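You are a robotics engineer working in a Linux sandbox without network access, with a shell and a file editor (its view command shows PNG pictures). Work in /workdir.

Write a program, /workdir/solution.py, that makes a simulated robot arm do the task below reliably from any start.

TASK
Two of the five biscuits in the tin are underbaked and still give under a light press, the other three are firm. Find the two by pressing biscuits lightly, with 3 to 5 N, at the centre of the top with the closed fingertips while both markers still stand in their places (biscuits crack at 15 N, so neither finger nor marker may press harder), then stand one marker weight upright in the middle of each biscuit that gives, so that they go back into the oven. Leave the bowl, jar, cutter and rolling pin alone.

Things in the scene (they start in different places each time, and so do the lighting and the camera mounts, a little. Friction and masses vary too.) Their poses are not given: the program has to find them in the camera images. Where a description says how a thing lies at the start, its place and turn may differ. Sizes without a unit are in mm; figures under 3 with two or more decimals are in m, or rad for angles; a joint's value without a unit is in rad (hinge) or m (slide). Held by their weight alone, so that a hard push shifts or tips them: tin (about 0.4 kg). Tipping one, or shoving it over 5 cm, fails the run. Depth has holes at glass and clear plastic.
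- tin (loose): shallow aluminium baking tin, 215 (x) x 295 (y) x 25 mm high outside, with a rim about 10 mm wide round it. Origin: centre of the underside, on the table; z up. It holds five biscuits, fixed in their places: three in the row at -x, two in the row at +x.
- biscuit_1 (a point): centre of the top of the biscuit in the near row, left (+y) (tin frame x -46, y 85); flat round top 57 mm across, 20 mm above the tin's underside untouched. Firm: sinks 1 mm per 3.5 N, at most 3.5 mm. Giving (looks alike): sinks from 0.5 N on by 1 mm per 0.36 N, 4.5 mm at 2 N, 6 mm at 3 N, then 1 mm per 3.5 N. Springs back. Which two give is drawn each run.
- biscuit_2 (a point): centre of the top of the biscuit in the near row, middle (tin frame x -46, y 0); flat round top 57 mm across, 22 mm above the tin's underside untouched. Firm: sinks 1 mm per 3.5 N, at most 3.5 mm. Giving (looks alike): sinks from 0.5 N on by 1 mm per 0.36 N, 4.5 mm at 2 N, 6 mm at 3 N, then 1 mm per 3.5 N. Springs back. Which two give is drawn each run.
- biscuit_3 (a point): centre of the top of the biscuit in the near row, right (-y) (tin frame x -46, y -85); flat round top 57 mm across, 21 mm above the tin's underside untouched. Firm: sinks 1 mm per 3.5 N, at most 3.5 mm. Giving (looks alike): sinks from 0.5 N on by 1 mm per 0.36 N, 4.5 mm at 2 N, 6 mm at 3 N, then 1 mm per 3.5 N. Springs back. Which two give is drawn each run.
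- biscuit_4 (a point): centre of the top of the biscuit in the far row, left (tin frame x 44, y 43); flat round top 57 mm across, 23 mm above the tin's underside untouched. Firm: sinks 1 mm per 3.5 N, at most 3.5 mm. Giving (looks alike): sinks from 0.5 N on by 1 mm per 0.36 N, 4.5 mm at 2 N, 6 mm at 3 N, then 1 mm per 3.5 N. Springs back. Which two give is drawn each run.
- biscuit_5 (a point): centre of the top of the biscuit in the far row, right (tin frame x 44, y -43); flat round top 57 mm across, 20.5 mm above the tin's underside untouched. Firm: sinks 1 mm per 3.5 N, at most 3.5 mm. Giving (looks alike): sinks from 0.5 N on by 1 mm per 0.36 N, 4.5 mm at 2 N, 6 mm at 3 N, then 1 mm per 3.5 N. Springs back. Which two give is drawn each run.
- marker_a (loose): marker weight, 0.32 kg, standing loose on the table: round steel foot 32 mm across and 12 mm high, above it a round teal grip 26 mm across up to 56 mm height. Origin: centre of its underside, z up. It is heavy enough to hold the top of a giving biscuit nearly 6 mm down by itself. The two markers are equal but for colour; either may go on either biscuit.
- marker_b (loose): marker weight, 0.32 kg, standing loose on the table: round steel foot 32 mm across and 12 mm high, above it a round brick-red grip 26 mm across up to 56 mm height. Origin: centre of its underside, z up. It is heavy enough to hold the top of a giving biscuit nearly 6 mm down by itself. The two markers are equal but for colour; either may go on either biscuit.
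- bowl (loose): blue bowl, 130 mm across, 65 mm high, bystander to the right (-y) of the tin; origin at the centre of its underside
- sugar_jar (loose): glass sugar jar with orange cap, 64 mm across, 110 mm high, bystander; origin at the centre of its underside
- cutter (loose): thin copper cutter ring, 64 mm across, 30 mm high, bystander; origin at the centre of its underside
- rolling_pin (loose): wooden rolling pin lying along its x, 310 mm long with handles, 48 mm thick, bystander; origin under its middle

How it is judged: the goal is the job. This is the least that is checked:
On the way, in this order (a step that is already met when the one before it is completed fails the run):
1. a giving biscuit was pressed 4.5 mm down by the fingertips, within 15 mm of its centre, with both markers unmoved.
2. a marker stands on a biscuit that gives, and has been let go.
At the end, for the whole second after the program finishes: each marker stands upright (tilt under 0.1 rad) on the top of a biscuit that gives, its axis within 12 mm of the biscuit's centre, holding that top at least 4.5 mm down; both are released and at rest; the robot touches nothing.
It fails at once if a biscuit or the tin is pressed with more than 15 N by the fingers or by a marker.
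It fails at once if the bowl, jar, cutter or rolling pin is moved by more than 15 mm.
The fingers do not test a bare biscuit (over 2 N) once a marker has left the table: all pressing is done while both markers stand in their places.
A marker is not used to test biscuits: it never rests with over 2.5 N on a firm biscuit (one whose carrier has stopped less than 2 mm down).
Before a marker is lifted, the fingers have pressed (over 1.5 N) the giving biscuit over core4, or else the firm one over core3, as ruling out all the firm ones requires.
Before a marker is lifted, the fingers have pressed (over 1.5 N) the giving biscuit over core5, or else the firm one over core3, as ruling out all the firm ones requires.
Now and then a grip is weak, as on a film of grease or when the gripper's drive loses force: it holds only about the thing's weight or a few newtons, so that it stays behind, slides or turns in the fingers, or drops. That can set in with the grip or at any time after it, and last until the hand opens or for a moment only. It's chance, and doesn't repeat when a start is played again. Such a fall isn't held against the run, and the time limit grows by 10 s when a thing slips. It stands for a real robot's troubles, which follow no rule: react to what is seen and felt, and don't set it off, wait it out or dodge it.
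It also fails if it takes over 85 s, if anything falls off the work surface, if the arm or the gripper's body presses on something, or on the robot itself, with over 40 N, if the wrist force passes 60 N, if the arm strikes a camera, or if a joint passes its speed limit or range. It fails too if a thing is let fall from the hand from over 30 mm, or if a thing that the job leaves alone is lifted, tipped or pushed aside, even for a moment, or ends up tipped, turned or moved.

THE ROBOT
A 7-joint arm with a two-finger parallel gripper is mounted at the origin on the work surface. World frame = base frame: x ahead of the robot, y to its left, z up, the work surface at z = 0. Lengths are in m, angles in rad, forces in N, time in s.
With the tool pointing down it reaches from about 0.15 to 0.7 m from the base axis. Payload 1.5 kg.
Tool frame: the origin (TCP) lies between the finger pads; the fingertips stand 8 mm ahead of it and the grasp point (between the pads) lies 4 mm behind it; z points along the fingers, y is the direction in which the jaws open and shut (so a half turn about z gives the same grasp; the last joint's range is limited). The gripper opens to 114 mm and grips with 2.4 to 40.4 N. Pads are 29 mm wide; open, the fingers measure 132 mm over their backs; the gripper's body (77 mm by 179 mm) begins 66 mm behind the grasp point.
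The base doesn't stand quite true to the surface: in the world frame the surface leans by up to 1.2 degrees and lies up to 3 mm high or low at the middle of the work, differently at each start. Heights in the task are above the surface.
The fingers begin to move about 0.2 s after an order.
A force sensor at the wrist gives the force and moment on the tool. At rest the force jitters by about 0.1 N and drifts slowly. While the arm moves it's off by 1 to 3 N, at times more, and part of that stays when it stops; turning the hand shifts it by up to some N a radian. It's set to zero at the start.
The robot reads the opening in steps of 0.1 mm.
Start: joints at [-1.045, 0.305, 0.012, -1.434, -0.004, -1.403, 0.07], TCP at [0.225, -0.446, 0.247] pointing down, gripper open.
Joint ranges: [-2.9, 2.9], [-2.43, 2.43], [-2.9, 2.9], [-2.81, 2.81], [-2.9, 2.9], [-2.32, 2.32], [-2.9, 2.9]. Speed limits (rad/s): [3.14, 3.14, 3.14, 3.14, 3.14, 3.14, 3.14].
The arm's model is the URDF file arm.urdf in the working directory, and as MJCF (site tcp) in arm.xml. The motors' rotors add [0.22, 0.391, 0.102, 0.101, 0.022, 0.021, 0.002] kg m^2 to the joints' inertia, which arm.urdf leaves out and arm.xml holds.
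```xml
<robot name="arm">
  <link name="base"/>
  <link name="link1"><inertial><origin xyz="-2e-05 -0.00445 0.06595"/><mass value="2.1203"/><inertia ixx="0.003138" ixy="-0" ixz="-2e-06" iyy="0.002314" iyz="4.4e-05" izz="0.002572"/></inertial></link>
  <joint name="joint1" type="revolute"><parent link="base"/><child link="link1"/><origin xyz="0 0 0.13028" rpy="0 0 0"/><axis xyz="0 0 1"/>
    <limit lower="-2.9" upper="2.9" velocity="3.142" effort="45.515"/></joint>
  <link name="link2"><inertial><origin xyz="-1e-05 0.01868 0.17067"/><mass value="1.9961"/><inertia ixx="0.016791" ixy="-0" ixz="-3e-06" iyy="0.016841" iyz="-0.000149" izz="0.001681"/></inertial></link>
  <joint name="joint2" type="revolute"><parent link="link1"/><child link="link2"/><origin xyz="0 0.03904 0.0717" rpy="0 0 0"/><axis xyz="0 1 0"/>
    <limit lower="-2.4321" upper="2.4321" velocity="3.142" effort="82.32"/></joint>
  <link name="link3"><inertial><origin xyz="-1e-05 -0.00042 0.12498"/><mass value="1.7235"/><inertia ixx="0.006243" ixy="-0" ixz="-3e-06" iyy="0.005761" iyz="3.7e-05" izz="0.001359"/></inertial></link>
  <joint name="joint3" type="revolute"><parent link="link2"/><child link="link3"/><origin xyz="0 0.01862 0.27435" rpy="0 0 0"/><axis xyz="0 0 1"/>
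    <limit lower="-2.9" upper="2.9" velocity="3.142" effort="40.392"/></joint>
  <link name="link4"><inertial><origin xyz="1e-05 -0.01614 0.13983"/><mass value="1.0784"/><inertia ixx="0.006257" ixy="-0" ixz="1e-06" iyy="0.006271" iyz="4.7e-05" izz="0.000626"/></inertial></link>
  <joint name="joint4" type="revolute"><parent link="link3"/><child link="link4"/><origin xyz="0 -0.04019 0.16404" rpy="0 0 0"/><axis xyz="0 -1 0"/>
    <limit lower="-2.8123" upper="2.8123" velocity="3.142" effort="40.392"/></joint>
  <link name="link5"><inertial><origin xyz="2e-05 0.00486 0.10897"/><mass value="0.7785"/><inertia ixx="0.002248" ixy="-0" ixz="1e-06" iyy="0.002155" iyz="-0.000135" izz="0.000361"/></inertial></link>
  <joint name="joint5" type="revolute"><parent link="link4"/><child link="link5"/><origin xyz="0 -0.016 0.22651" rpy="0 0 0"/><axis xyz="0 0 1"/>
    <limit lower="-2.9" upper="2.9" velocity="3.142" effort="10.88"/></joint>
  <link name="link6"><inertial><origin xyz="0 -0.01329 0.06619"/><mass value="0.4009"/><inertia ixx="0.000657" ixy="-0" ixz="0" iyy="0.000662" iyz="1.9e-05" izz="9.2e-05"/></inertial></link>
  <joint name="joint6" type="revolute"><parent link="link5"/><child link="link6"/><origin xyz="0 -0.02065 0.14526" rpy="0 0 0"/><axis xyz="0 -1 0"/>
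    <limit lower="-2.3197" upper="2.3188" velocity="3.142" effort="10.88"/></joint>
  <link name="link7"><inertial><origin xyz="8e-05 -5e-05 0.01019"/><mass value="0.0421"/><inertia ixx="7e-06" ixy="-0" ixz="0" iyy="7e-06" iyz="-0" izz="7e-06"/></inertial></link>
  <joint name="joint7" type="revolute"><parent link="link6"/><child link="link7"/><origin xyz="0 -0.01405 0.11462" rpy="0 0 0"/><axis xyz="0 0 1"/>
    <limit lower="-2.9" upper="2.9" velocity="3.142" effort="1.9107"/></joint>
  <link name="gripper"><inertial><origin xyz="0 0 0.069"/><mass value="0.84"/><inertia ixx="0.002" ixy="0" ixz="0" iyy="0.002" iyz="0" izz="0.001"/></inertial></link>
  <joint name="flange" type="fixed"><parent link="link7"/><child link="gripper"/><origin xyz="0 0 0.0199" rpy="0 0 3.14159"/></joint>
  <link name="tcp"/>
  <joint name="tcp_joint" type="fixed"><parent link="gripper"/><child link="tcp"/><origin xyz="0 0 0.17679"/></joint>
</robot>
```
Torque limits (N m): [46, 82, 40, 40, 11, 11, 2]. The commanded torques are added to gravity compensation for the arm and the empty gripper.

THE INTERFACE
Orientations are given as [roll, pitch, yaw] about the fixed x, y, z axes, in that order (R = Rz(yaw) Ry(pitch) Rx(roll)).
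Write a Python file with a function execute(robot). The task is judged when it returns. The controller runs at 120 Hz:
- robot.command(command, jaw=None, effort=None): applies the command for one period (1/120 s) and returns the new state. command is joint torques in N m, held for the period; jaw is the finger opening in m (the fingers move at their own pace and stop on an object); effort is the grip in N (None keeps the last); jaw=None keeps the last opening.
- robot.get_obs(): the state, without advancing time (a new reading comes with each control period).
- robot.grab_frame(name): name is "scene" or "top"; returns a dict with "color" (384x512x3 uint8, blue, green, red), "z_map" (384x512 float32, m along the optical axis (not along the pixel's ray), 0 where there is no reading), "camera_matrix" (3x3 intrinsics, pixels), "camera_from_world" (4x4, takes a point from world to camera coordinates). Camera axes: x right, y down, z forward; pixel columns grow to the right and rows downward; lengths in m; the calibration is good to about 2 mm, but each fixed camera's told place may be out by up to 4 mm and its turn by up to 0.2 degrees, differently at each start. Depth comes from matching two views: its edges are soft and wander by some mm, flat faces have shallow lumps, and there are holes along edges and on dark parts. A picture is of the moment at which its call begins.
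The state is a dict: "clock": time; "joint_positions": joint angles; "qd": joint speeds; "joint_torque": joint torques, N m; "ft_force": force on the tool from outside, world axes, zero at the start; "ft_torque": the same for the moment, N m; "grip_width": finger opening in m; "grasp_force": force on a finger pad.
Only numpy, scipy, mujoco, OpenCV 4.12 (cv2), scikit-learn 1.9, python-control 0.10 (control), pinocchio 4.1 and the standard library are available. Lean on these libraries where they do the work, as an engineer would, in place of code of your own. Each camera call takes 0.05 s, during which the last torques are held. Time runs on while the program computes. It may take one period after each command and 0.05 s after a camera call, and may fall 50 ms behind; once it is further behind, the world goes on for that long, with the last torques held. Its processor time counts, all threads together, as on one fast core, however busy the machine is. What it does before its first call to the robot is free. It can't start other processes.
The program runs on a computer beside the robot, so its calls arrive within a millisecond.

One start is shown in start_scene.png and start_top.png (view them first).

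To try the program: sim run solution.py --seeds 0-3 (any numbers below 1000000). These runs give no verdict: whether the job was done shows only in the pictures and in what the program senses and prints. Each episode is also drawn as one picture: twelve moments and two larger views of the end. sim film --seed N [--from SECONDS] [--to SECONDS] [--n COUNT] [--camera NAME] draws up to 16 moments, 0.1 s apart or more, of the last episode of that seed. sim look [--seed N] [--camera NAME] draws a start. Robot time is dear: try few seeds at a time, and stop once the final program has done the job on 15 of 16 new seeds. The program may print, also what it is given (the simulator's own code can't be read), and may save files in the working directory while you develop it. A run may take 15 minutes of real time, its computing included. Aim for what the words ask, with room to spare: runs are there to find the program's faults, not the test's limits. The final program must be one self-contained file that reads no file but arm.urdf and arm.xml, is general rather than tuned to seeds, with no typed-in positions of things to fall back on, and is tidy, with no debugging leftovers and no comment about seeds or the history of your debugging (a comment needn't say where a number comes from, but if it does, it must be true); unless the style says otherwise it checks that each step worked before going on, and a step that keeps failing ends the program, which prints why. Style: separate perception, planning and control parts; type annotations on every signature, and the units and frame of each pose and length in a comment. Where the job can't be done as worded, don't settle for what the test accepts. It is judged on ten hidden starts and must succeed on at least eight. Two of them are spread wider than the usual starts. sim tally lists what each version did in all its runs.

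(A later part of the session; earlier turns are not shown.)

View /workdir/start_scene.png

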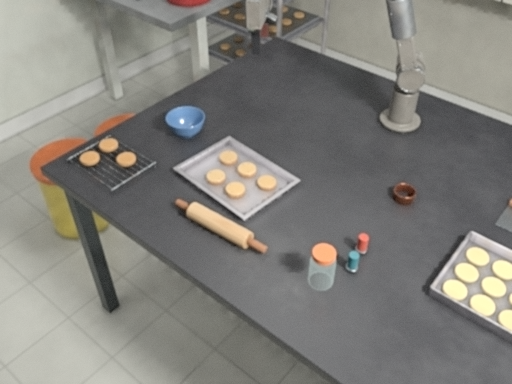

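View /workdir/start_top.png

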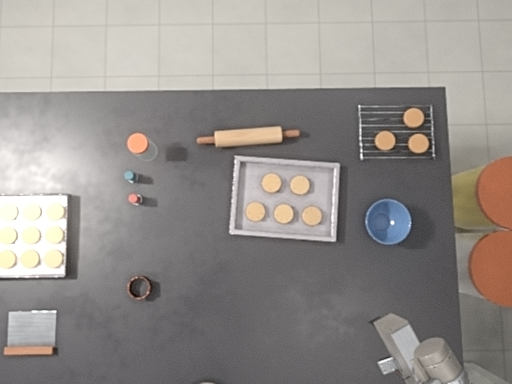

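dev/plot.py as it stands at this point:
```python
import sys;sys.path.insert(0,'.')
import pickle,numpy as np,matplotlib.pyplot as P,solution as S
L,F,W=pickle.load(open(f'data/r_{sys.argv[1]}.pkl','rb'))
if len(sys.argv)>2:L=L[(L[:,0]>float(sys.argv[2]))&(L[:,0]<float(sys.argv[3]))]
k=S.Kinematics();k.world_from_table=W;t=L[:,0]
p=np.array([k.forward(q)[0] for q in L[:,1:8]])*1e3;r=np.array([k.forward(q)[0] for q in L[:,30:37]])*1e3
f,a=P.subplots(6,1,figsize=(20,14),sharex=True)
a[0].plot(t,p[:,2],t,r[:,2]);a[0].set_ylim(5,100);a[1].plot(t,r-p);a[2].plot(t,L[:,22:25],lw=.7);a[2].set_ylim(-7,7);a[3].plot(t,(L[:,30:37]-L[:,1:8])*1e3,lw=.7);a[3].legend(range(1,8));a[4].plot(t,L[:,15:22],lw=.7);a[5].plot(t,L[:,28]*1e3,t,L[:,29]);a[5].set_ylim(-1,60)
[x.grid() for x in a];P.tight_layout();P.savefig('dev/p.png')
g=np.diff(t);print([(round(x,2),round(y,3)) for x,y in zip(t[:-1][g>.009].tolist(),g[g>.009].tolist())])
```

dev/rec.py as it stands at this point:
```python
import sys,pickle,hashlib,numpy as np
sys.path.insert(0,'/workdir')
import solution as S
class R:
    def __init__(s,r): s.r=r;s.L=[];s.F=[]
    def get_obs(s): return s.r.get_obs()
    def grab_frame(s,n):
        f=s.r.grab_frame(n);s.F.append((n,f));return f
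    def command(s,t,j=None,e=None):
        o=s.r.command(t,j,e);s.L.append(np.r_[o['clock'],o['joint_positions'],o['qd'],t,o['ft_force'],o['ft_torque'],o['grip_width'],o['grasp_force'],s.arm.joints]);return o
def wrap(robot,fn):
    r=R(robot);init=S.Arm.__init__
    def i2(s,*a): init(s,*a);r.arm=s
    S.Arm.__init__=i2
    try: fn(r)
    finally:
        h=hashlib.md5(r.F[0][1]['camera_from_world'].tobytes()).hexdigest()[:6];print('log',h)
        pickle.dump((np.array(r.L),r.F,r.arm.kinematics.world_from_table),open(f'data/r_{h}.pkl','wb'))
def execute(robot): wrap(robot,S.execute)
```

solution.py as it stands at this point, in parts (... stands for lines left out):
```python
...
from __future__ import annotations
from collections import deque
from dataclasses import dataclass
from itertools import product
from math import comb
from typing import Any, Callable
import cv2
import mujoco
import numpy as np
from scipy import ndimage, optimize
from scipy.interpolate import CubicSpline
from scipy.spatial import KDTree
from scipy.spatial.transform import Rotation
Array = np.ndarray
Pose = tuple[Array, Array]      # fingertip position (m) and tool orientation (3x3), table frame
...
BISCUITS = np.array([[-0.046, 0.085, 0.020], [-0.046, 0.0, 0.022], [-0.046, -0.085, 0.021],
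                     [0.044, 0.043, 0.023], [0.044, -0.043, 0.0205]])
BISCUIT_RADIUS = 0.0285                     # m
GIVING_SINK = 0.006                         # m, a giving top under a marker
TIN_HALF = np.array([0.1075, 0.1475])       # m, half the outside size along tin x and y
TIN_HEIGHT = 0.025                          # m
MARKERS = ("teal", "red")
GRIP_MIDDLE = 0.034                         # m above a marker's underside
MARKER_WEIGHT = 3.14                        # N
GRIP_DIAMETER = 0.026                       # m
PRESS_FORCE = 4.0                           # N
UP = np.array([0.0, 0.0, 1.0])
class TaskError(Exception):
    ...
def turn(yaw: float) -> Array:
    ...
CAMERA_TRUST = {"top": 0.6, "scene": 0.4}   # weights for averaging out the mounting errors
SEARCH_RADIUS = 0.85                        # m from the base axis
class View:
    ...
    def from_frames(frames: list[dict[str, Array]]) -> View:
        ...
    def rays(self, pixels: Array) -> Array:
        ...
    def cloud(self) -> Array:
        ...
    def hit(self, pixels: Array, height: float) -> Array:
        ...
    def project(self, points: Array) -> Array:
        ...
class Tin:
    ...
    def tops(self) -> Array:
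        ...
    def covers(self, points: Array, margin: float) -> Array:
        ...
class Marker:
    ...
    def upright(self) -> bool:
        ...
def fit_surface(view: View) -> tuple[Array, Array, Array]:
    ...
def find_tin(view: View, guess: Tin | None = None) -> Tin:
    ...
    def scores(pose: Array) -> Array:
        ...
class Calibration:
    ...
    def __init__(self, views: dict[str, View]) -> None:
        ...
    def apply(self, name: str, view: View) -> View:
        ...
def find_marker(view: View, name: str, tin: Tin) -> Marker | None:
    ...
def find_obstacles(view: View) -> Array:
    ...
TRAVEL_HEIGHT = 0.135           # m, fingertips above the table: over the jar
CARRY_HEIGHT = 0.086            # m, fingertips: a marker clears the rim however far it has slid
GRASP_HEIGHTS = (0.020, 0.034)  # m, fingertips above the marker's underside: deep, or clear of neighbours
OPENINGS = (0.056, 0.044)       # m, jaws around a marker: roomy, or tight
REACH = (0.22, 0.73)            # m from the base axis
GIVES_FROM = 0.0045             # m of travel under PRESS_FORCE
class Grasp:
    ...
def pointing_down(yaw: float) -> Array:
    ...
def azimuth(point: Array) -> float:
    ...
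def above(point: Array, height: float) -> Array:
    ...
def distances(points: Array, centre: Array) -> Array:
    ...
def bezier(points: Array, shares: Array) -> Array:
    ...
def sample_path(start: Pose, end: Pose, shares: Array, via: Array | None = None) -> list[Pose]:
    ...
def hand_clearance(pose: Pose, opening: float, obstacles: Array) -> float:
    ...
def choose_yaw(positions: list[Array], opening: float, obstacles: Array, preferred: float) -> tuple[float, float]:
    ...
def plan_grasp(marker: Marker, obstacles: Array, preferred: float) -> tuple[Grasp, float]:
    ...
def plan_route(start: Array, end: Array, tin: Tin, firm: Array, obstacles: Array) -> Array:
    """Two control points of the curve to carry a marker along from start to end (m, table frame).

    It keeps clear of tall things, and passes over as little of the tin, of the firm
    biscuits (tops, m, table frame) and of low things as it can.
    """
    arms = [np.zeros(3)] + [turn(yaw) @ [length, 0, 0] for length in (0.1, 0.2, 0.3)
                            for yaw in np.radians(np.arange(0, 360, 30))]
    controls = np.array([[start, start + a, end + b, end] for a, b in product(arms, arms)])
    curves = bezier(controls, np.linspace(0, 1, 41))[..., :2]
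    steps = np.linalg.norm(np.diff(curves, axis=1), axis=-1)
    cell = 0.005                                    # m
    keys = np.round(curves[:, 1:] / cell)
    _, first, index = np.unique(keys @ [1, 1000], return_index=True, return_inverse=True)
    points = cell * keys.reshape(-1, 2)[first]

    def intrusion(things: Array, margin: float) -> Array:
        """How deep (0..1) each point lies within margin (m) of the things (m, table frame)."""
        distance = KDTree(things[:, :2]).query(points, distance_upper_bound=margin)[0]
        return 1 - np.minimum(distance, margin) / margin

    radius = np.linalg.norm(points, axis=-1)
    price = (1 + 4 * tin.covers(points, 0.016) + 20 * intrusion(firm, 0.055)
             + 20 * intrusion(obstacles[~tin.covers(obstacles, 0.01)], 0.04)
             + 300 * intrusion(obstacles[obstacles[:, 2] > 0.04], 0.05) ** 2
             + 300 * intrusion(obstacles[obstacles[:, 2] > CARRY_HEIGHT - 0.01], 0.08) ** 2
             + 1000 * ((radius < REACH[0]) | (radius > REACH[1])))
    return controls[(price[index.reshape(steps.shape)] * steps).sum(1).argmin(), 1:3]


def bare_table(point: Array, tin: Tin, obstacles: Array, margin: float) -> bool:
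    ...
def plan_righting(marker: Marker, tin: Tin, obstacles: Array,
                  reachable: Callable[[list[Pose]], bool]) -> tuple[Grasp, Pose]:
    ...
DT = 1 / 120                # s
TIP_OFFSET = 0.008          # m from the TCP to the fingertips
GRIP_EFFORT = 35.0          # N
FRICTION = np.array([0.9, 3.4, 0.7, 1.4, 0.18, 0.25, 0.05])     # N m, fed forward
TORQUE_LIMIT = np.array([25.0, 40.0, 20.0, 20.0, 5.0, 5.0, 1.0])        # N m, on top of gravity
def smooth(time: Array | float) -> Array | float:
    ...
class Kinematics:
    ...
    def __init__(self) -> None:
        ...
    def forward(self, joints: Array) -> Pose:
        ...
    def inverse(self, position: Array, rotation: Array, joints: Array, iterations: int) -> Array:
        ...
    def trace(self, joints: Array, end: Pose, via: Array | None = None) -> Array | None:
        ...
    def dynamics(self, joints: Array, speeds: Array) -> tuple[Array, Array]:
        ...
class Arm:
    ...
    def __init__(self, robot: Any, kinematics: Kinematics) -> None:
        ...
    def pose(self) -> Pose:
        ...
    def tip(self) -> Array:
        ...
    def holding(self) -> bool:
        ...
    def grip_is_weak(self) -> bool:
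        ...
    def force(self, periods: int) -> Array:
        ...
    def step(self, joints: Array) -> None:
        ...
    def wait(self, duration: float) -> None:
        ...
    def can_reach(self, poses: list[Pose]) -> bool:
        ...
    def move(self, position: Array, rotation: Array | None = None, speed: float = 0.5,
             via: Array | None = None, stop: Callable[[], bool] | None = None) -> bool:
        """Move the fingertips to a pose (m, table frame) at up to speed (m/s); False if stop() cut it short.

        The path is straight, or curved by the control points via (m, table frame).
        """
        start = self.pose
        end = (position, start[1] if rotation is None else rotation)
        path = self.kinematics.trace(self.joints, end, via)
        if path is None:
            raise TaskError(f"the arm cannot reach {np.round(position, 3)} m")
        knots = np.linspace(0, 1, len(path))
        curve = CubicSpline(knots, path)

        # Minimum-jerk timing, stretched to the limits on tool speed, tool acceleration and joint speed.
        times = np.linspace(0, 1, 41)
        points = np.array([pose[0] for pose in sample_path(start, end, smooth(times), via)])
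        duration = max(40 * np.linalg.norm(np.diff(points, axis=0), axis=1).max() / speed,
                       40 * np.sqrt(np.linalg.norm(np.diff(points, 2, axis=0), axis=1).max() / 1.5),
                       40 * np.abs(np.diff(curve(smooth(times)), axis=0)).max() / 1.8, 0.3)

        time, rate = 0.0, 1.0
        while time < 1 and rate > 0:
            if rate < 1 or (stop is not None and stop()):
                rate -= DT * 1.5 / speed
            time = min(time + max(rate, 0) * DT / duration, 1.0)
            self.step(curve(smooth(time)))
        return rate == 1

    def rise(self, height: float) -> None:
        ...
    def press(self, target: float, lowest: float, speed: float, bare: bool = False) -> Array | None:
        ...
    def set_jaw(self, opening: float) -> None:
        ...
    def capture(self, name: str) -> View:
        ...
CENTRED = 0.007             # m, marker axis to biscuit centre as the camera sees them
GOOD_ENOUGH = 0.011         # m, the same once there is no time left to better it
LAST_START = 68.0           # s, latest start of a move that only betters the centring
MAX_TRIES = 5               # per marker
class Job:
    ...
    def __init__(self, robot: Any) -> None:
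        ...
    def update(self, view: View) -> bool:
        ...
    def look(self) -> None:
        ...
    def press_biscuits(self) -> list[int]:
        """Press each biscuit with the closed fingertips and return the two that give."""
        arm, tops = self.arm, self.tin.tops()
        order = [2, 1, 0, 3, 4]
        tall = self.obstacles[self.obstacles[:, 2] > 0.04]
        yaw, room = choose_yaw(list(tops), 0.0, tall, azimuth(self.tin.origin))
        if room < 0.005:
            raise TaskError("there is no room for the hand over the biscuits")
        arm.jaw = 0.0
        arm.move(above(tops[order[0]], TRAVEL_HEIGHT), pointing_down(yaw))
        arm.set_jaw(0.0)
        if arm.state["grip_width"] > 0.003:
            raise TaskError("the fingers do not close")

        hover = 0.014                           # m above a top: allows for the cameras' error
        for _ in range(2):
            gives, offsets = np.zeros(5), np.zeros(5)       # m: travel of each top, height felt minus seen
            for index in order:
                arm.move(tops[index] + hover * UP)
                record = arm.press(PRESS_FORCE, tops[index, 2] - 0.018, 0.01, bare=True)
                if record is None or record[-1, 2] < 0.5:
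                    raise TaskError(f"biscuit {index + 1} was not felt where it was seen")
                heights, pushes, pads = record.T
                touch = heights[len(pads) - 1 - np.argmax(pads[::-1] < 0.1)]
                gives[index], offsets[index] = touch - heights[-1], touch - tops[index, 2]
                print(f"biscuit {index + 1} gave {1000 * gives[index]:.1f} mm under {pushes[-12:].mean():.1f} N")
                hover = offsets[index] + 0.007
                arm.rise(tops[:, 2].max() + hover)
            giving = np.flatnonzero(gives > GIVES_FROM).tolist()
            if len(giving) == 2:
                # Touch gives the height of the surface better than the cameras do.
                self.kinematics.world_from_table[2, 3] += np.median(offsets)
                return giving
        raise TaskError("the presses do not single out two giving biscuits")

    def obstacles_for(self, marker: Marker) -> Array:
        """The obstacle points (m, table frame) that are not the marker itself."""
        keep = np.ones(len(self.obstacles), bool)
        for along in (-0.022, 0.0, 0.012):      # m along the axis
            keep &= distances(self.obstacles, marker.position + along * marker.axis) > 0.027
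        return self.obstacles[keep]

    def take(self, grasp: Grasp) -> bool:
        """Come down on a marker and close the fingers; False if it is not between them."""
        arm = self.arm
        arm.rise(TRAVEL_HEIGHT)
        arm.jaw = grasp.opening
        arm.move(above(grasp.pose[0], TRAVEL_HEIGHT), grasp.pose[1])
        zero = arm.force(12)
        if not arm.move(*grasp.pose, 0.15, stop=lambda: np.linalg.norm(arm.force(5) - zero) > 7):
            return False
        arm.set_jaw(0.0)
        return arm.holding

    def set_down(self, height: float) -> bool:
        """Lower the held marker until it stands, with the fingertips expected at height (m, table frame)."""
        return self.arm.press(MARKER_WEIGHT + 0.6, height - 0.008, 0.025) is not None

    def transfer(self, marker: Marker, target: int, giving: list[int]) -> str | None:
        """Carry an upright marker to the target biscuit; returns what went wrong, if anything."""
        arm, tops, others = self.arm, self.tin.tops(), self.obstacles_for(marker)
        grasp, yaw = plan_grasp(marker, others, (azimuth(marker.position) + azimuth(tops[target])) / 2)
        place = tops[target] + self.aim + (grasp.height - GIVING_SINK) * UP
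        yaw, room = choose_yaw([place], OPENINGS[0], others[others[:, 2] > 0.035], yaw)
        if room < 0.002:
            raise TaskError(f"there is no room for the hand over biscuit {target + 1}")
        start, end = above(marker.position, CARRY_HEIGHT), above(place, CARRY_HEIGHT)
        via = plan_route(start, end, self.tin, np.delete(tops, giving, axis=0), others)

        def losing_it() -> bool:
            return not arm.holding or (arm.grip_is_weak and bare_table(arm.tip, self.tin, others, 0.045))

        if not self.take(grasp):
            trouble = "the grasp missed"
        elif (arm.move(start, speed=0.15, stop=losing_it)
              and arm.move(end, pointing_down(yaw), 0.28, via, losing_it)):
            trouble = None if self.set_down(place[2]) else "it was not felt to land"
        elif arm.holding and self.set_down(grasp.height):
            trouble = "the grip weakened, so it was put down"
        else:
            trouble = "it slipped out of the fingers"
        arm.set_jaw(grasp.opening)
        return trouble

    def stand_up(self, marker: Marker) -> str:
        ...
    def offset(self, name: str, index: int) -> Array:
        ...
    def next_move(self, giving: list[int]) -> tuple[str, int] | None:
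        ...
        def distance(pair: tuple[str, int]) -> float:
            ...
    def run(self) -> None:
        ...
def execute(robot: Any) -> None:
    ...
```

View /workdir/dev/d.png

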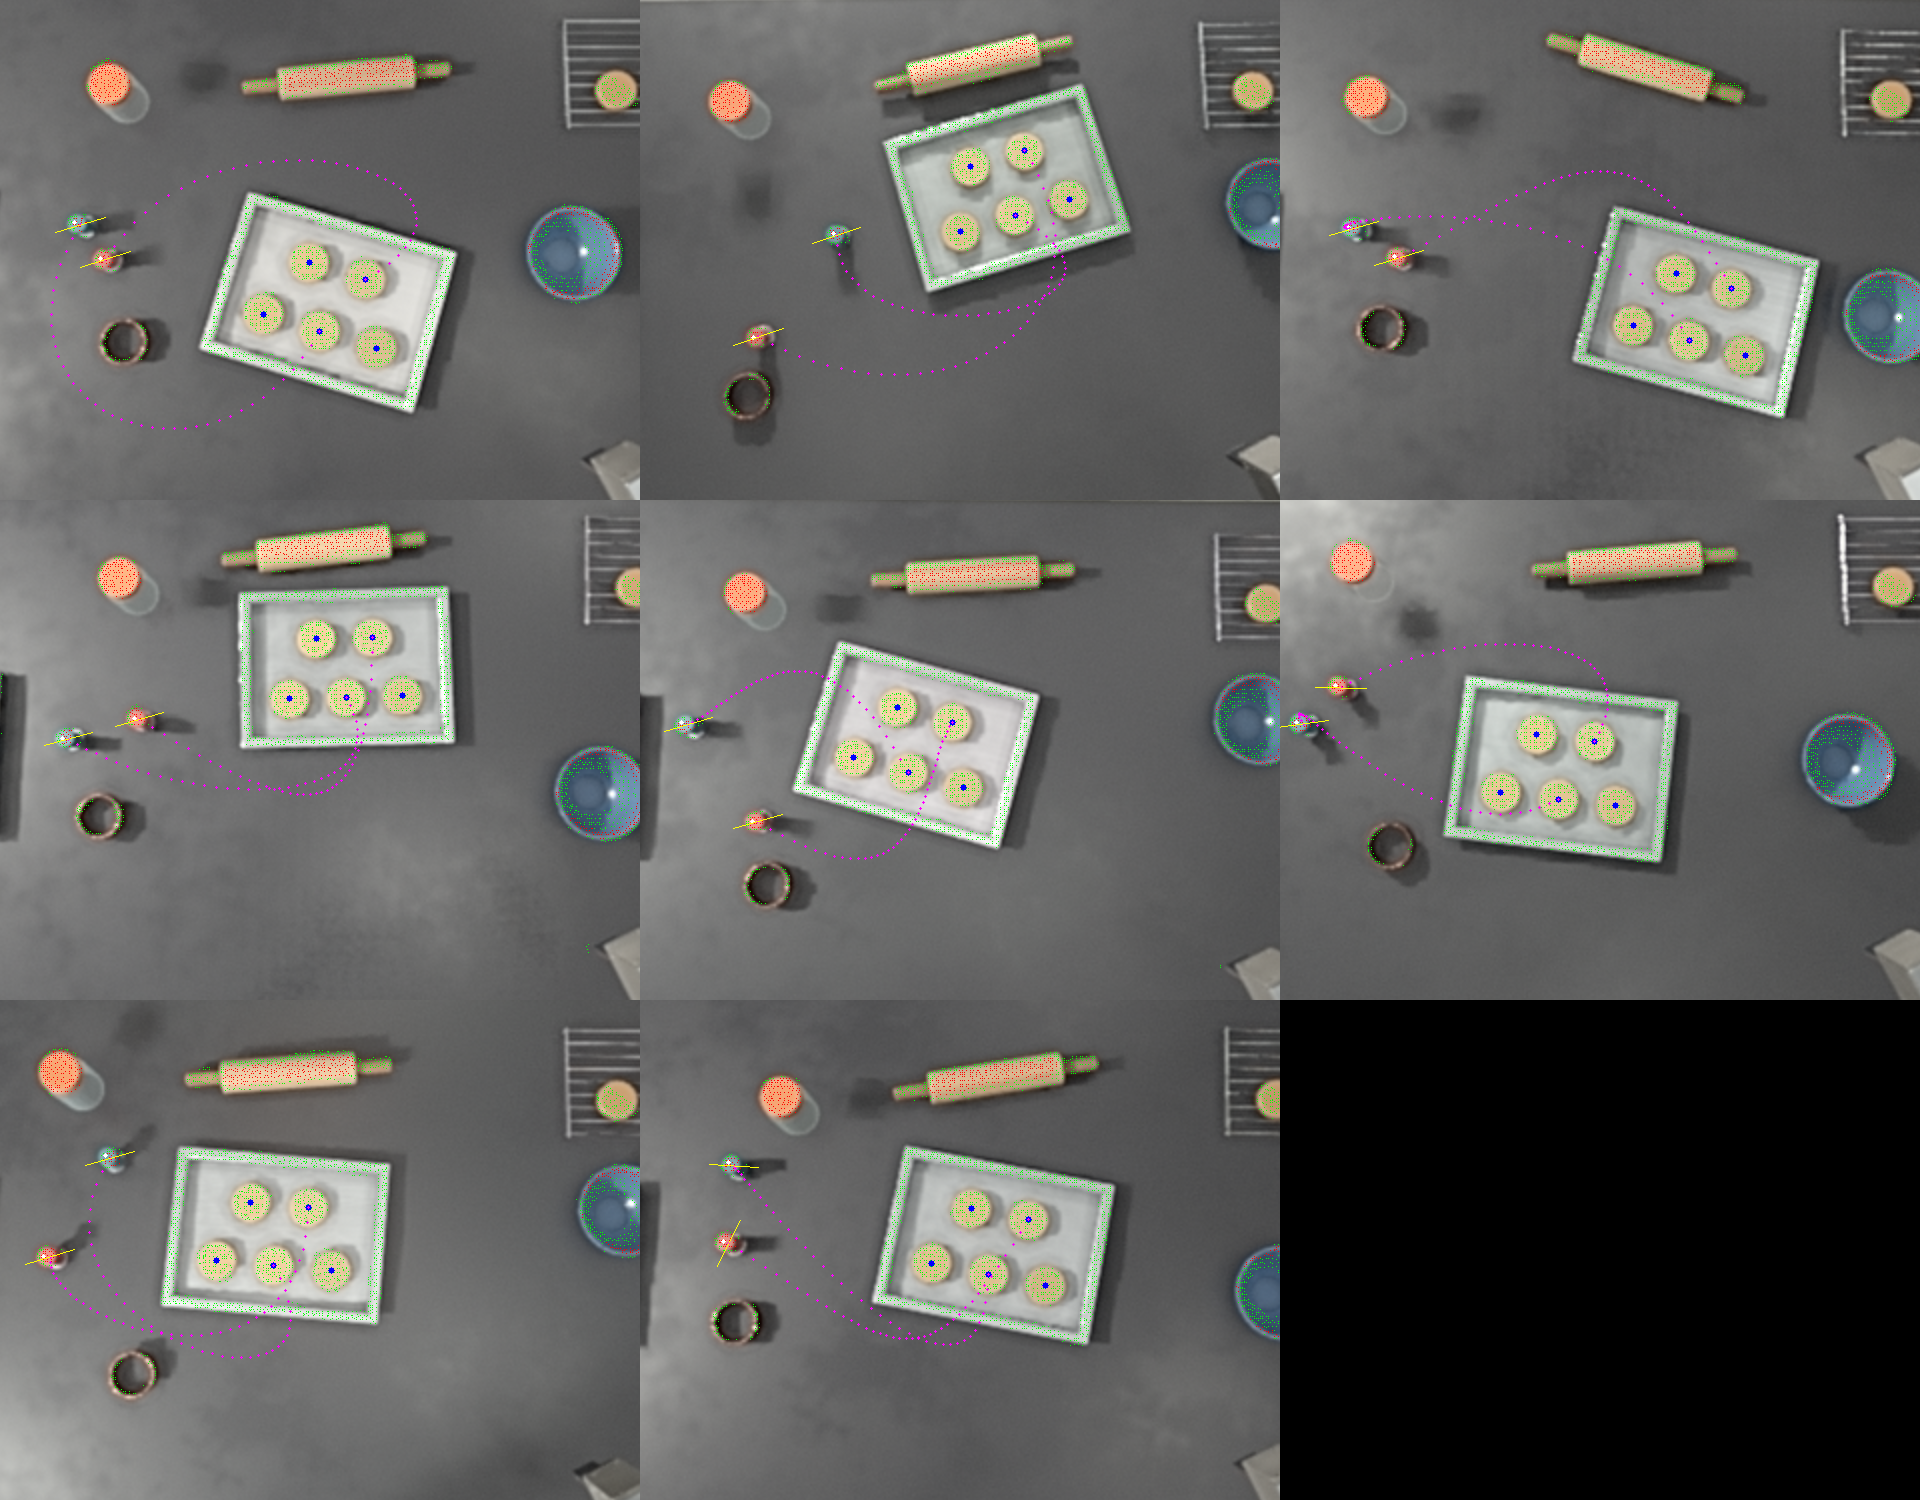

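```bash
cd /workdir; sed -i 's/along \* marker.axis) > 0.027/along * marker.axis) > 0.032/; s/for along in (-0.022, 0.0, 0.012):/for along in (-0.018, 0.0, 0.008):/; s/1 + 4 \* tin.covers/1 + 7 * tin.covers/' solution.py; python3 dev/off.py | grep -v Tin | cut -c1-70; time sim run dev/rec.py --seeds 1-4; python3 dev/plot.py 484f49
```

View /workdir/dev/p.png

```text
    teal 0.3 0.056 0.02 0.020000000000000035 0.005152378000000013 0.01
    red 0.3 0.056 0.02 0.020000000000000035 0.004347679000000104 0.014
    teal 0.3 0.056 0.02 0.020000000000000035 0.004556588000000028 0.01
    red 0.3 0.056 0.02 0.020000000000000035 0.0038048880000001173 0.01
    teal 0.3 0.056 0.02 0.020000000000000035 0.006228276999999949 0.01
    red 0.3 0.056 0.02 0.020000000000000035 0.004256087999999991 0.016
    teal 0.3 0.056 0.02 0.020000000000000035 0.006014396999999949 0.01
    red 0.3 0.056 0.02 0.020000000000000035 0.004907688000000299 0.015
    teal 0.3 0.056 0.02 0.020000000000000035 0.0066211070000004035 0.0
    red 0.3 0.056 0.02 0.020000000000000035 0.0056517569999998685 0.01
    teal 0.12546707480056704 0.056 0.02 0.020000000000000035 0.0060322
    red -0.04906585039886591 0.056 0.02 0.020000000000000035 0.0055095
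    teal 0.3 0.056 0.02 0.020000000000000035 0.005417738000000227 0.01
    red 0.3 0.056 0.02 0.020000000000000035 0.0058061569999998675 0.01
    teal -0.04906585039886591 0.056 0.02 0.020000000000000035 0.004674
    red 0.3 0.056 0.02 0.020000000000000035 0.004637547999999825 0.015
seed 1: ran (54.62 s, 0.1 s of it while the program computed)
  peaks (forces smoothed over 0.04 s; joint_speed as a share of its limit): {'wrist_N': 5.69, 'joint_speed': 0.43}
  printed:
    biscuit 3 gave 2.5 mm under 4.2 N
    biscuit 2 gave 2.5 mm under 4.0 N
    biscuit 1 gave 6.3 mm under 3.9 N
    biscuit 4 gave 2.6 mm under 4.1 N
    biscuit 5 gave 6.3 mm under 4.0 N
    biscuits 1 and 5 give
    31.1 s, teal marker: set down 5.9 mm from the centre of biscuit 1
    37.9 s, red marker: it slipped out of the fingers
    53.3 s, red marker: set down 1.9 mm from the centre of biscuit 5
    both markers stand on the biscuits that give
    log 20caac
seed 2: ran (57.09 s, 0.11 s of it while the program computed)
  peaks (forces smoothed over 0.04 s; joint_speed as a share of its limit): {'wrist_N': 5.54, 'joint_speed': 0.5}
  printed:
    biscuit 3 gave 2.5 mm under 4.0 N
    biscuit 2 gave 2.5 mm under 4.0 N
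    biscuit 1 gave 6.3 mm under 3.9 N
    biscuit 4 gave 2.5 mm under 4.1 N
    biscuit 5 gave 6.3 mm under 4.0 N
    biscuits 1 and 5 give
    31.8 s, red marker: set down 1.8 mm from the centre of biscuit 1
    40.5 s, teal marker: it slipped out of the fingers
    55.7 s, teal marker: set down 0.5 mm from the centre of biscuit 5
    both markers stand on the biscuits that give
    log d177e6
seed 3: ran (47.67 s, 0.13 s of it while the program computed)
  peaks (forces smoothed over 0.04 s; joint_speed as a share of its limit): {'wrist_N': 5.7, 'joint_speed': 0.42}
  printed:
    biscuit 3 gave 2.6 mm under 4.2 N
    biscuit 2 gave 6.3 mm under 3.9 N
    biscuit 1 gave 2.6 mm under 4.2 N
    biscuit 4 gave 6.3 mm under 4.0 N
    biscuit 5 gave 2.4 mm under 4.1 N
    biscuits 2 and 4 give
    31.7 s, red marker: set down 2.1 mm from the centre of biscuit 4
    46.3 s, teal marker: set down 1.3 mm from the centre of biscuit 2
    both markers stand on the biscuits that give
    log 484f49
seed 4: ran (48.25 s, 0.16 s of it while the program computed)
  peaks (forces smoothed over 0.04 s; joint_speed as a share of its limit): {'wrist_N': 5.9, 'joint_speed': 0.46}
  printed:
    biscuit 3 gave 6.3 mm under 3.8 N
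    biscuit 2 gave 2.5 mm under 4.0 N
    biscuit 1 gave 2.6 mm under 4.1 N
    biscuit 4 gave 2.5 mm under 4.1 N
    biscuit 5 gave 6.2 mm under 4.1 N
    biscuits 3 and 5 give
    31.6 s, red marker: set down 1.3 mm from the centre of biscuit 3
    46.9 s, teal marker: set down 2.6 mm from the centre of biscuit 5
    both markers stand on the biscuits that give
    log 245d14
seed 1 drawn, picture: /workdir/pics/film_15_1.png
seed 2 drawn, picture: /workdir/pics/film_15_2.png
seed 3 drawn, picture: /workdir/pics/film_15_3.png
seed 4 drawn, picture: /workdir/pics/film_15_4.png
4 run
[(0.03, 0.058), (0.12, 0.058), (0.2, 0.058), (0.28, 0.058), (0.37, 0.058), (0.45, 0.192), (31.54, 0.058), (31.62, 0.058), (31.71, 0.058), (46.15, 0.058), (46.23, 0.058)]

real	1m43.178s
user	0m0.035s
sys	0m0.000s
```

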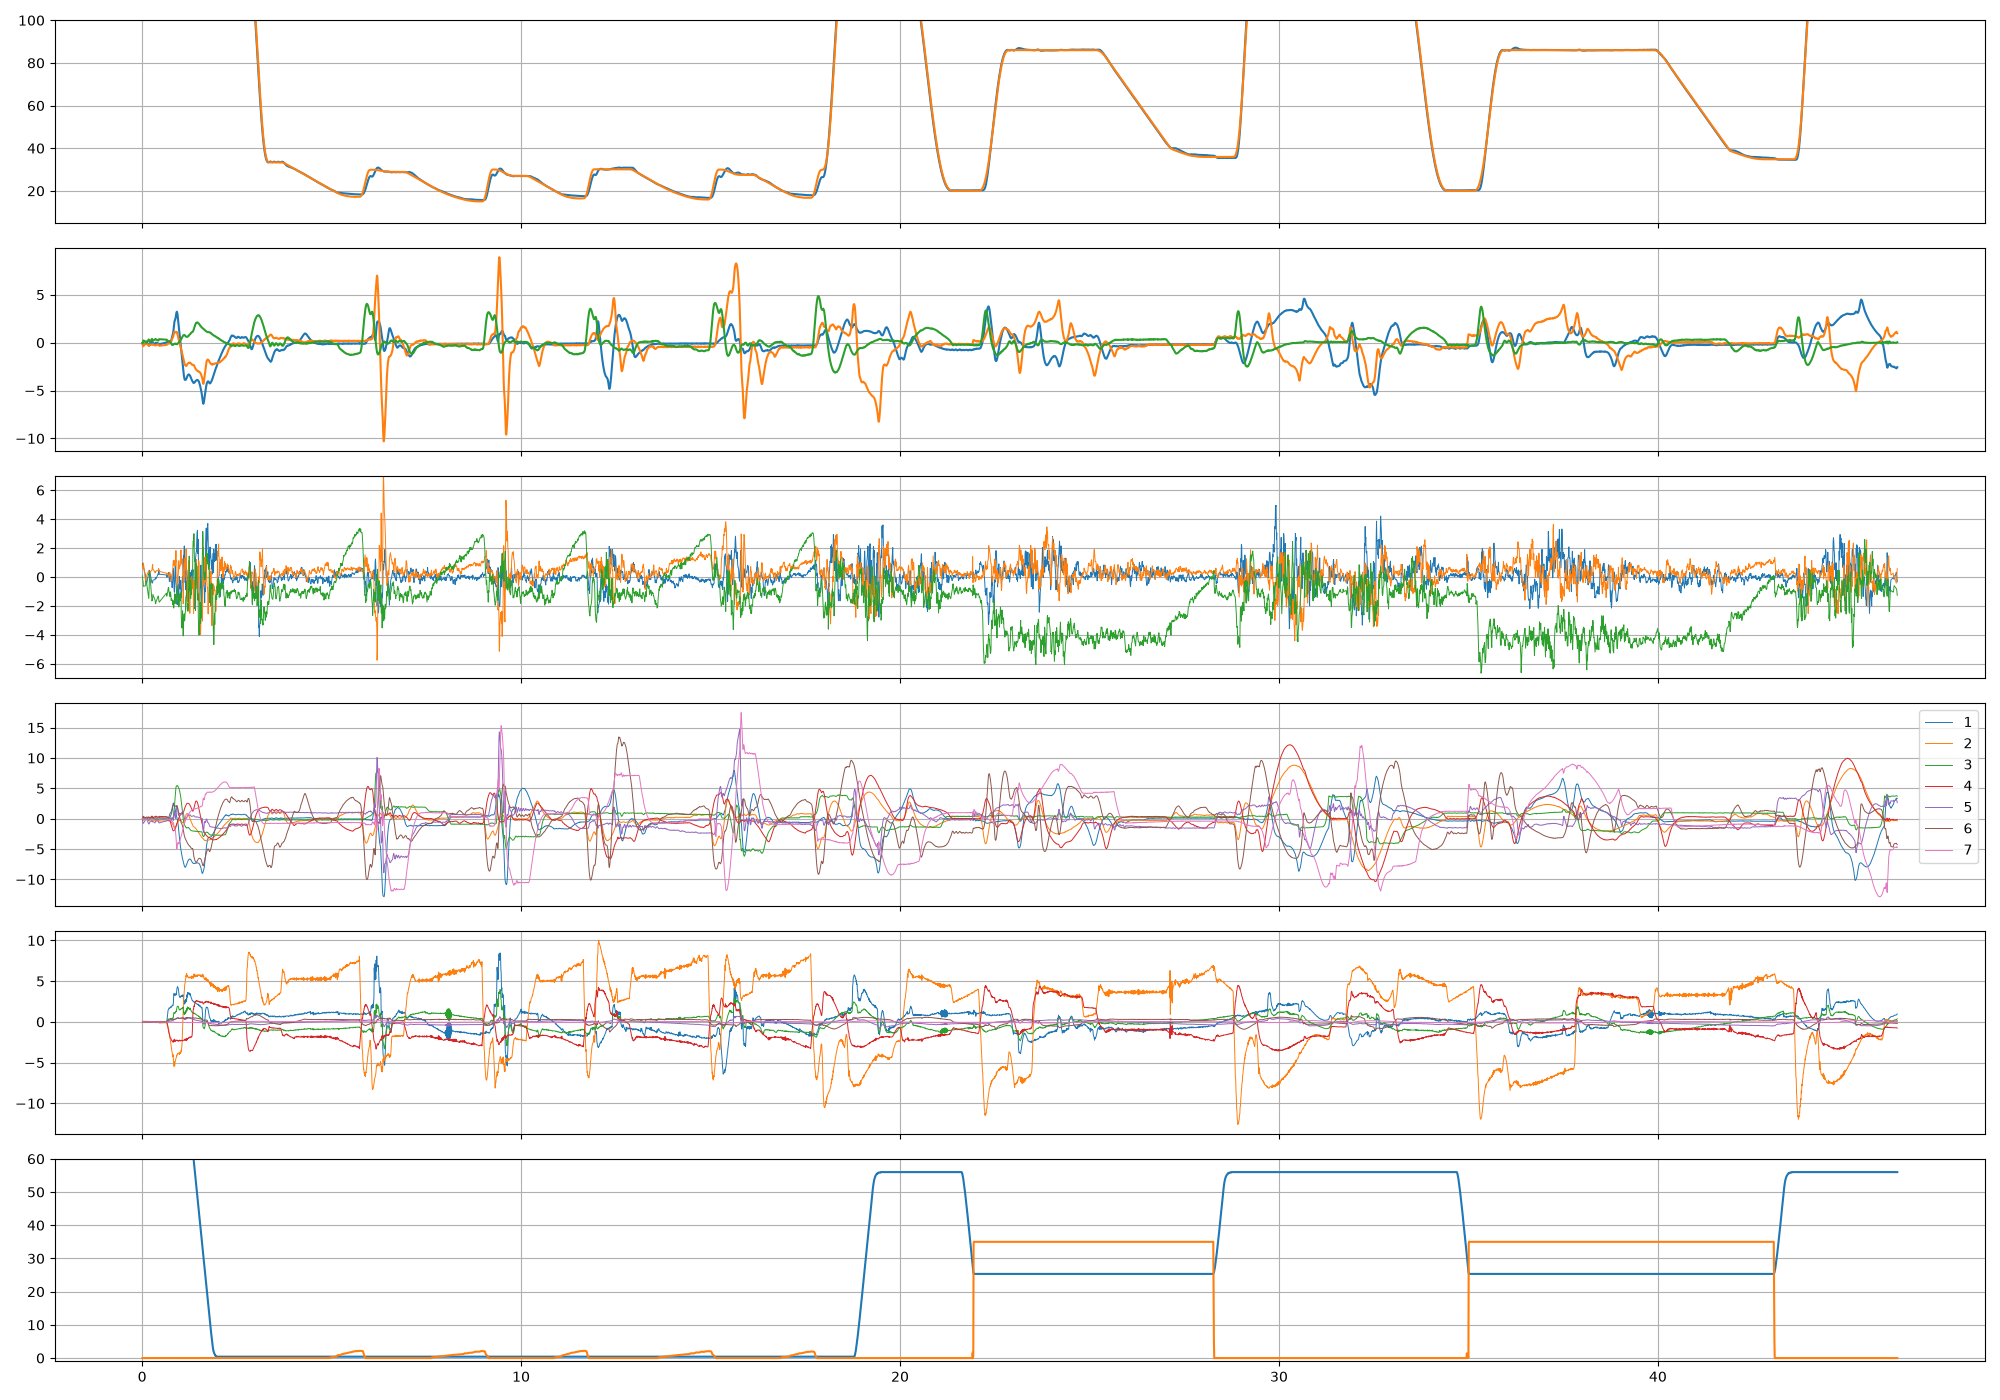

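```bash
cd /workdir; cat > dev/slip.py <<'E'
import sys;sys.path.insert(0,'.')
import pickle,numpy as np,matplotlib.pyplot as P,solution as S
from scipy import ndimage
ev=[]
for h in sys.argv[1:]:
    L,F,W=pickle.load(open(f'data/r_{h}.pkl','rb'));lab,n=ndimage.label((L[:,29]>.5)&(L[:,28]>.01)&(L[:,28]<.04))
    for i in range(1,n+1):
        ix=np.flatnonzero(lab==i)
        if len(ix)>20 and (np.sum(L[ix[5:-5],29]<33)>3 or L[min(ix[-1]+12,len(L)-1),28]<.022): ev.append((h,L[ix[0]-10:ix[-1]+60],W))
f,a=P.subplots(len(ev),1,figsize=(18,2.6*len(ev)),squeeze=False)
for (h,L,W),x in zip(ev,a[:,0]):
    k=S.Kinematics();k.world_from_table=W;t=L[:,0];p=np.array([k.forward(q)[0] for q in L[:,1:8]])*1e3
    x.plot(t,p[:,2],t,L[:,28]*1e3,t,L[:,29],t,L[:,24]*5,t,np.linalg.norm(p[:,:2]-p[0,:2],axis=1)/5);x.set_title(h);x.grid()
a[0,0].legend(['z','width','pad','Fz*5','dist/5']);P.tight_layout();P.savefig('dev/p.png')
E
python3 dev/slip.py 963907 20caac d177e6; sim film --seed 2 --from 37.5 --to 40.5 --n 12
```

View /workdir/dev/p.png

```text
picture: /workdir/pics/part_0_2.png
```

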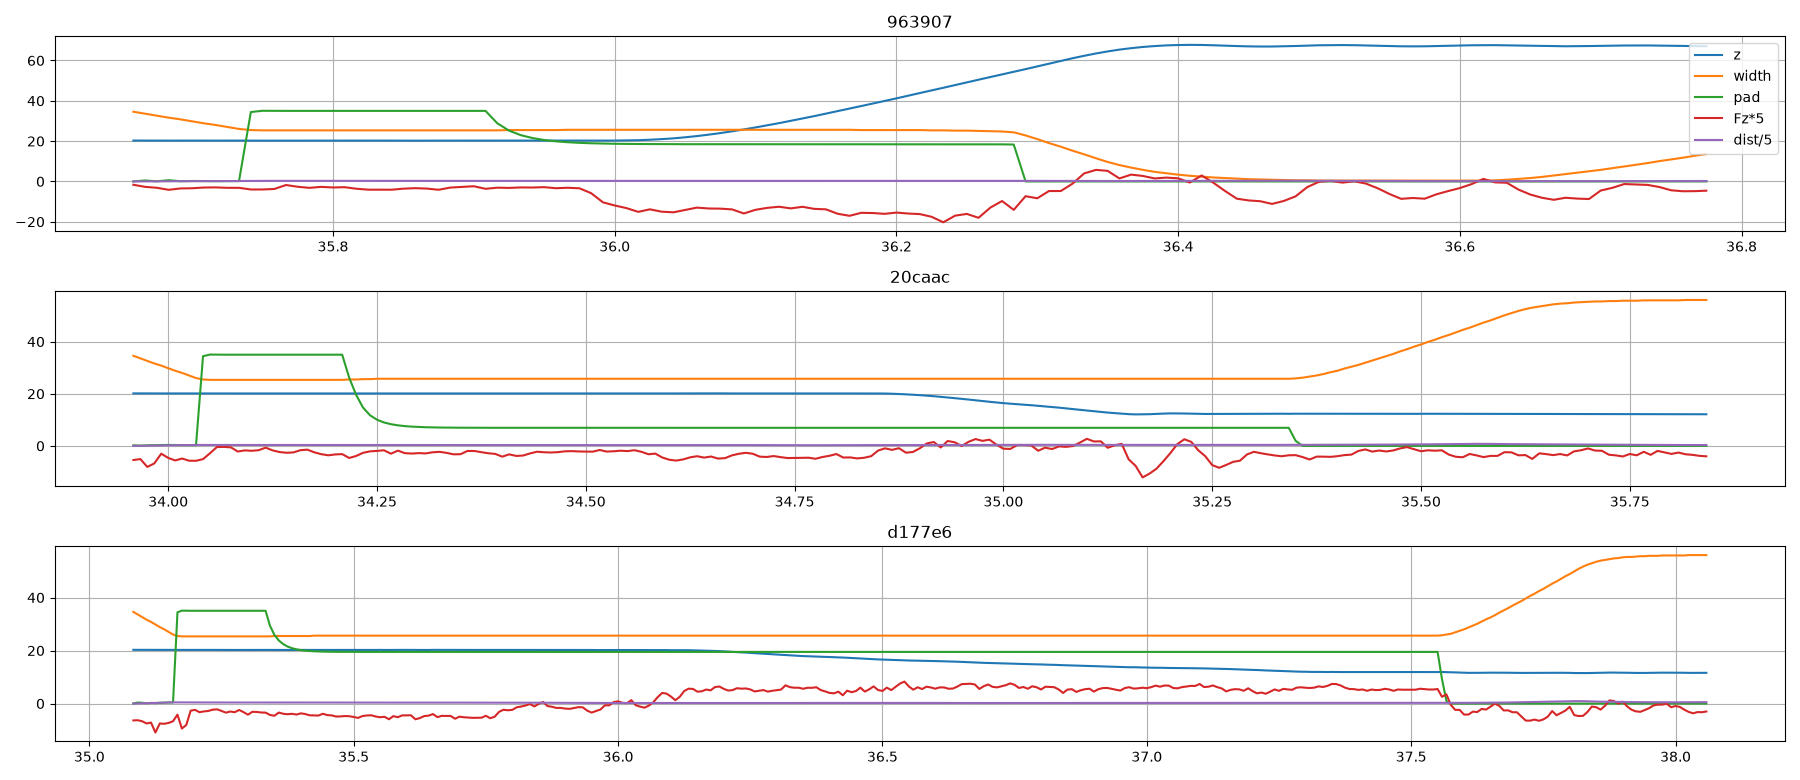

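```bash
cd /workdir; python3 - <<'E'
s=open('solution.py').read()
def rep(a,b):
    global s
    assert s.count(a)==1,(s.count(a),a)
    s=s.replace(a,b)
rep('''        arm.set_jaw(0.0)
        return arm.holding
''','''        arm.set_jaw(0.0)
        for _ in range(2):
            if arm.holding and arm.grip_is_weak:
                print(f"{arm.state['clock']:.1f} s, the grip is weak ({arm.state['grasp_force']:.0f} N): gripping anew")
                arm.set_jaw(grasp.opening)
                arm.set_jaw(0.0)
        return arm.holding
''')
rep('''        elif arm.holding and self.set_down(grasp.height):
            trouble =''','''        elif arm.holding:
            self.set_down(grasp.height)
            trouble =''')
rep('"the grip weakened, so it was put down"','"the grip weakened on the way, so it was lowered to the table"')
rep(".max() / 1.5),",".max() / 1.1),")
rep("arm.rise(tops[:, 2].max() + hover)","arm.rise(tops[:, 2].max() + hover + 0.003)")
open('solution.py','w').write(s)
E
cat > dev/topple.py <<'E'
import sys;sys.path.insert(0,'/workdir');sys.path.insert(0,'/workdir/dev')
import numpy as np,solution as S,rec
def main(r):
    j=S.Job(r);a=j.arm;rng=np.random.default_rng(int(j.tin.origin[0]*1e6))
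    giving=j.press_biscuits()
    m=j.markers['red'];g,y=S.plan_grasp(m,j.obstacles_for(m),.3);j.take(g);a.rise(.135)
    sp=[np.array([x,y,0]) for x in(.3,.35,.4,.45,.6) for y in(0,.1,.2,.3) if S.bare_table(np.array([x,y,0]),j.tin,j.obstacles,.1)]
    while 1:
        p=sp[rng.integers(len(sp))];R=S.turn(rng.uniform(-2,2))@S.Rotation.from_rotvec([0,rng.choice([-.8,.8]),0]).as_matrix()@S.pointing_down(0)
        if a.can_reach([(S.above(p,.135),R),(S.above(p,.04),R)]):break
    a.move(S.above(p,.135),R);a.move(S.above(p,.04));a.set_jaw(.056);j.look();print(a.state['clock'],j.markers,p,-R[:,2])
    j.press_biscuits=lambda:giving;S.LAST_START=200
    a.robot.t0=a.state['clock']
    try:j.run()
    except S.TaskError as e:print('stopped',e)
def execute(robot): rec.wrap(robot,main)
E
cat > dev/drop.py <<'E'
import sys;sys.path.insert(0,'/workdir');sys.path.insert(0,'/workdir/dev')
import numpy as np,solution as S,rec
def main(r):
    cmd=r.command;st={'n':0,'done':False}
    def c(t,j=None,e=None):
        if not st['done']:
            if r.arm.holding and j==0: st['n']+=1
            if st['n']>290:
                e=2.4
                if st['n']>296: j=.029 if st['n']<330 else j;st['n']+=1
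                if st['n']>380: st['done']=True
        return cmd(t,j,e)
    r.command=c;S.execute(r)
def execute(robot): rec.wrap(robot,main)
E
sim run dev/topple.py --seeds 5-6; sim run dev/drop.py --seeds 7-8
```

```text
seed 5: ran (76.01 s, 0.09 s of it while the program computed)
  peaks (forces smoothed over 0.04 s; joint_speed as a share of its limit): {'wrist_N': 6.5, 'joint_speed': 0.61}
  printed:
    biscuit 3 gave 2.5 mm under 4.0 N
    biscuit 2 gave 2.5 mm under 4.1 N
    biscuit 1 gave 6.3 mm under 4.0 N
    biscuit 4 gave 2.5 mm under 4.1 N
    biscuit 5 gave 6.3 mm under 3.9 N
    32.275 {'teal': Marker(position=array([5.71304415e-01, 3.40450107e-01, 3.46944695e-17]), axis=array([0., 0., 1.])), 'red': Marker(position=array([0.27233895, 0.13485427, 0.        ]), axis=array([-0.68665674,  0.72698179,  0.        ]))} [0.3 0.1 0. ] [-0.50416324  0.51031284  0.69670671]
    biscuits 1 and 5 give
    45.9 s, red marker: it was stood up again
    58.6 s, red marker: set down 1.4 mm from the centre of biscuit 1
    74.7 s, teal marker: set down 1.7 mm from the centre of biscuit 5
    both markers stand on the biscuits that give
    log a1233e
seed 6: ran (76.83 s, 0.12 s of it while the program computed)
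  peaks (forces smoothed over 0.04 s; joint_speed as a share of its limit): {'wrist_N': 6.52, 'joint_speed': 0.59}
  printed:
    biscuit 3 gave 6.2 mm under 3.9 N
    biscuit 2 gave 6.2 mm under 3.9 N
    biscuit 1 gave 2.5 mm under 4.0 N
    biscuit 4 gave 2.6 mm under 4.2 N
    biscuit 5 gave 2.6 mm under 4.2 N
    32.6 {'teal': Marker(position=array([6.74023729e-01, 2.13572741e-01, 3.46944695e-17]), axis=array([0., 0., 1.])), 'red': Marker(position=array([0.34638244, 0.0397674 , 0.        ]), axis=array([-0.09446002,  0.99552866,  0.        ]))} [0.35 0.   0.  ] [-0.07831148  0.71306877  0.69670671]
    biscuits 2 and 3 give
    47.1 s, red marker: it was stood up again
    59.8 s, red marker: set down 3.0 mm from the centre of biscuit 3
    75.5 s, teal marker: set down 2.8 mm from the centre of biscuit 2
    both markers stand on the biscuits that give
    log d38a4f
seed 5 drawn, picture: /workdir/pics/film_17_5.png
seed 6 drawn, picture: /workdir/pics/film_17_6.png
2 run
seed 7: ran (71.43 s, 0.07 s of it while the program computed)
  peaks (forces smoothed over 0.04 s; joint_speed as a share of its limit): {'wrist_N': 6.65, 'joint_speed': 0.6}
  printed:
    biscuit 3 gave 6.2 mm under 4.0 N
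    biscuit 2 gave 2.6 mm under 4.1 N
    biscuit 1 gave 2.5 mm under 4.0 N
    biscuit 4 gave 6.3 mm under 4.0 N
    biscuit 5 gave 2.6 mm under 4.1 N
    biscuits 3 and 4 give
    28.6 s, teal marker: the grip weakened on the way, so it was lowered to the table
    42.6 s, teal marker: it was stood up again
    55.4 s, teal marker: set down 0.9 mm from the centre of biscuit 4
    70.1 s, red marker: set down 1.0 mm from the centre of biscuit 3
    both markers stand on the biscuits that give
    log f23bde
seed 8: ran (29.95 s, 0.13 s of it while the program computed)
  peaks (forces smoothed over 0.04 s; joint_speed as a share of its limit): {'wrist_N': 5.71, 'joint_speed': 0.37}
  printed:
    biscuit 3 gave 6.2 mm under 4.0 N
    biscuit 2 gave 2.6 mm under 4.1 N
    biscuit 1 gave 2.6 mm under 4.1 N
    biscuit 4 gave 6.2 mm under 4.0 N
    biscuit 5 gave 2.5 mm under 4.1 N
    biscuits 3 and 4 give
    28.6 s, teal marker: it slipped out of the fingers
    stopped: a marker has fallen over where the hand cannot stand it up
    log 2815c9
seed 7 drawn, picture: /workdir/pics/film_19_7.png
seed 8 drawn, picture: /workdir/pics/film_19_8.png
2 run
```

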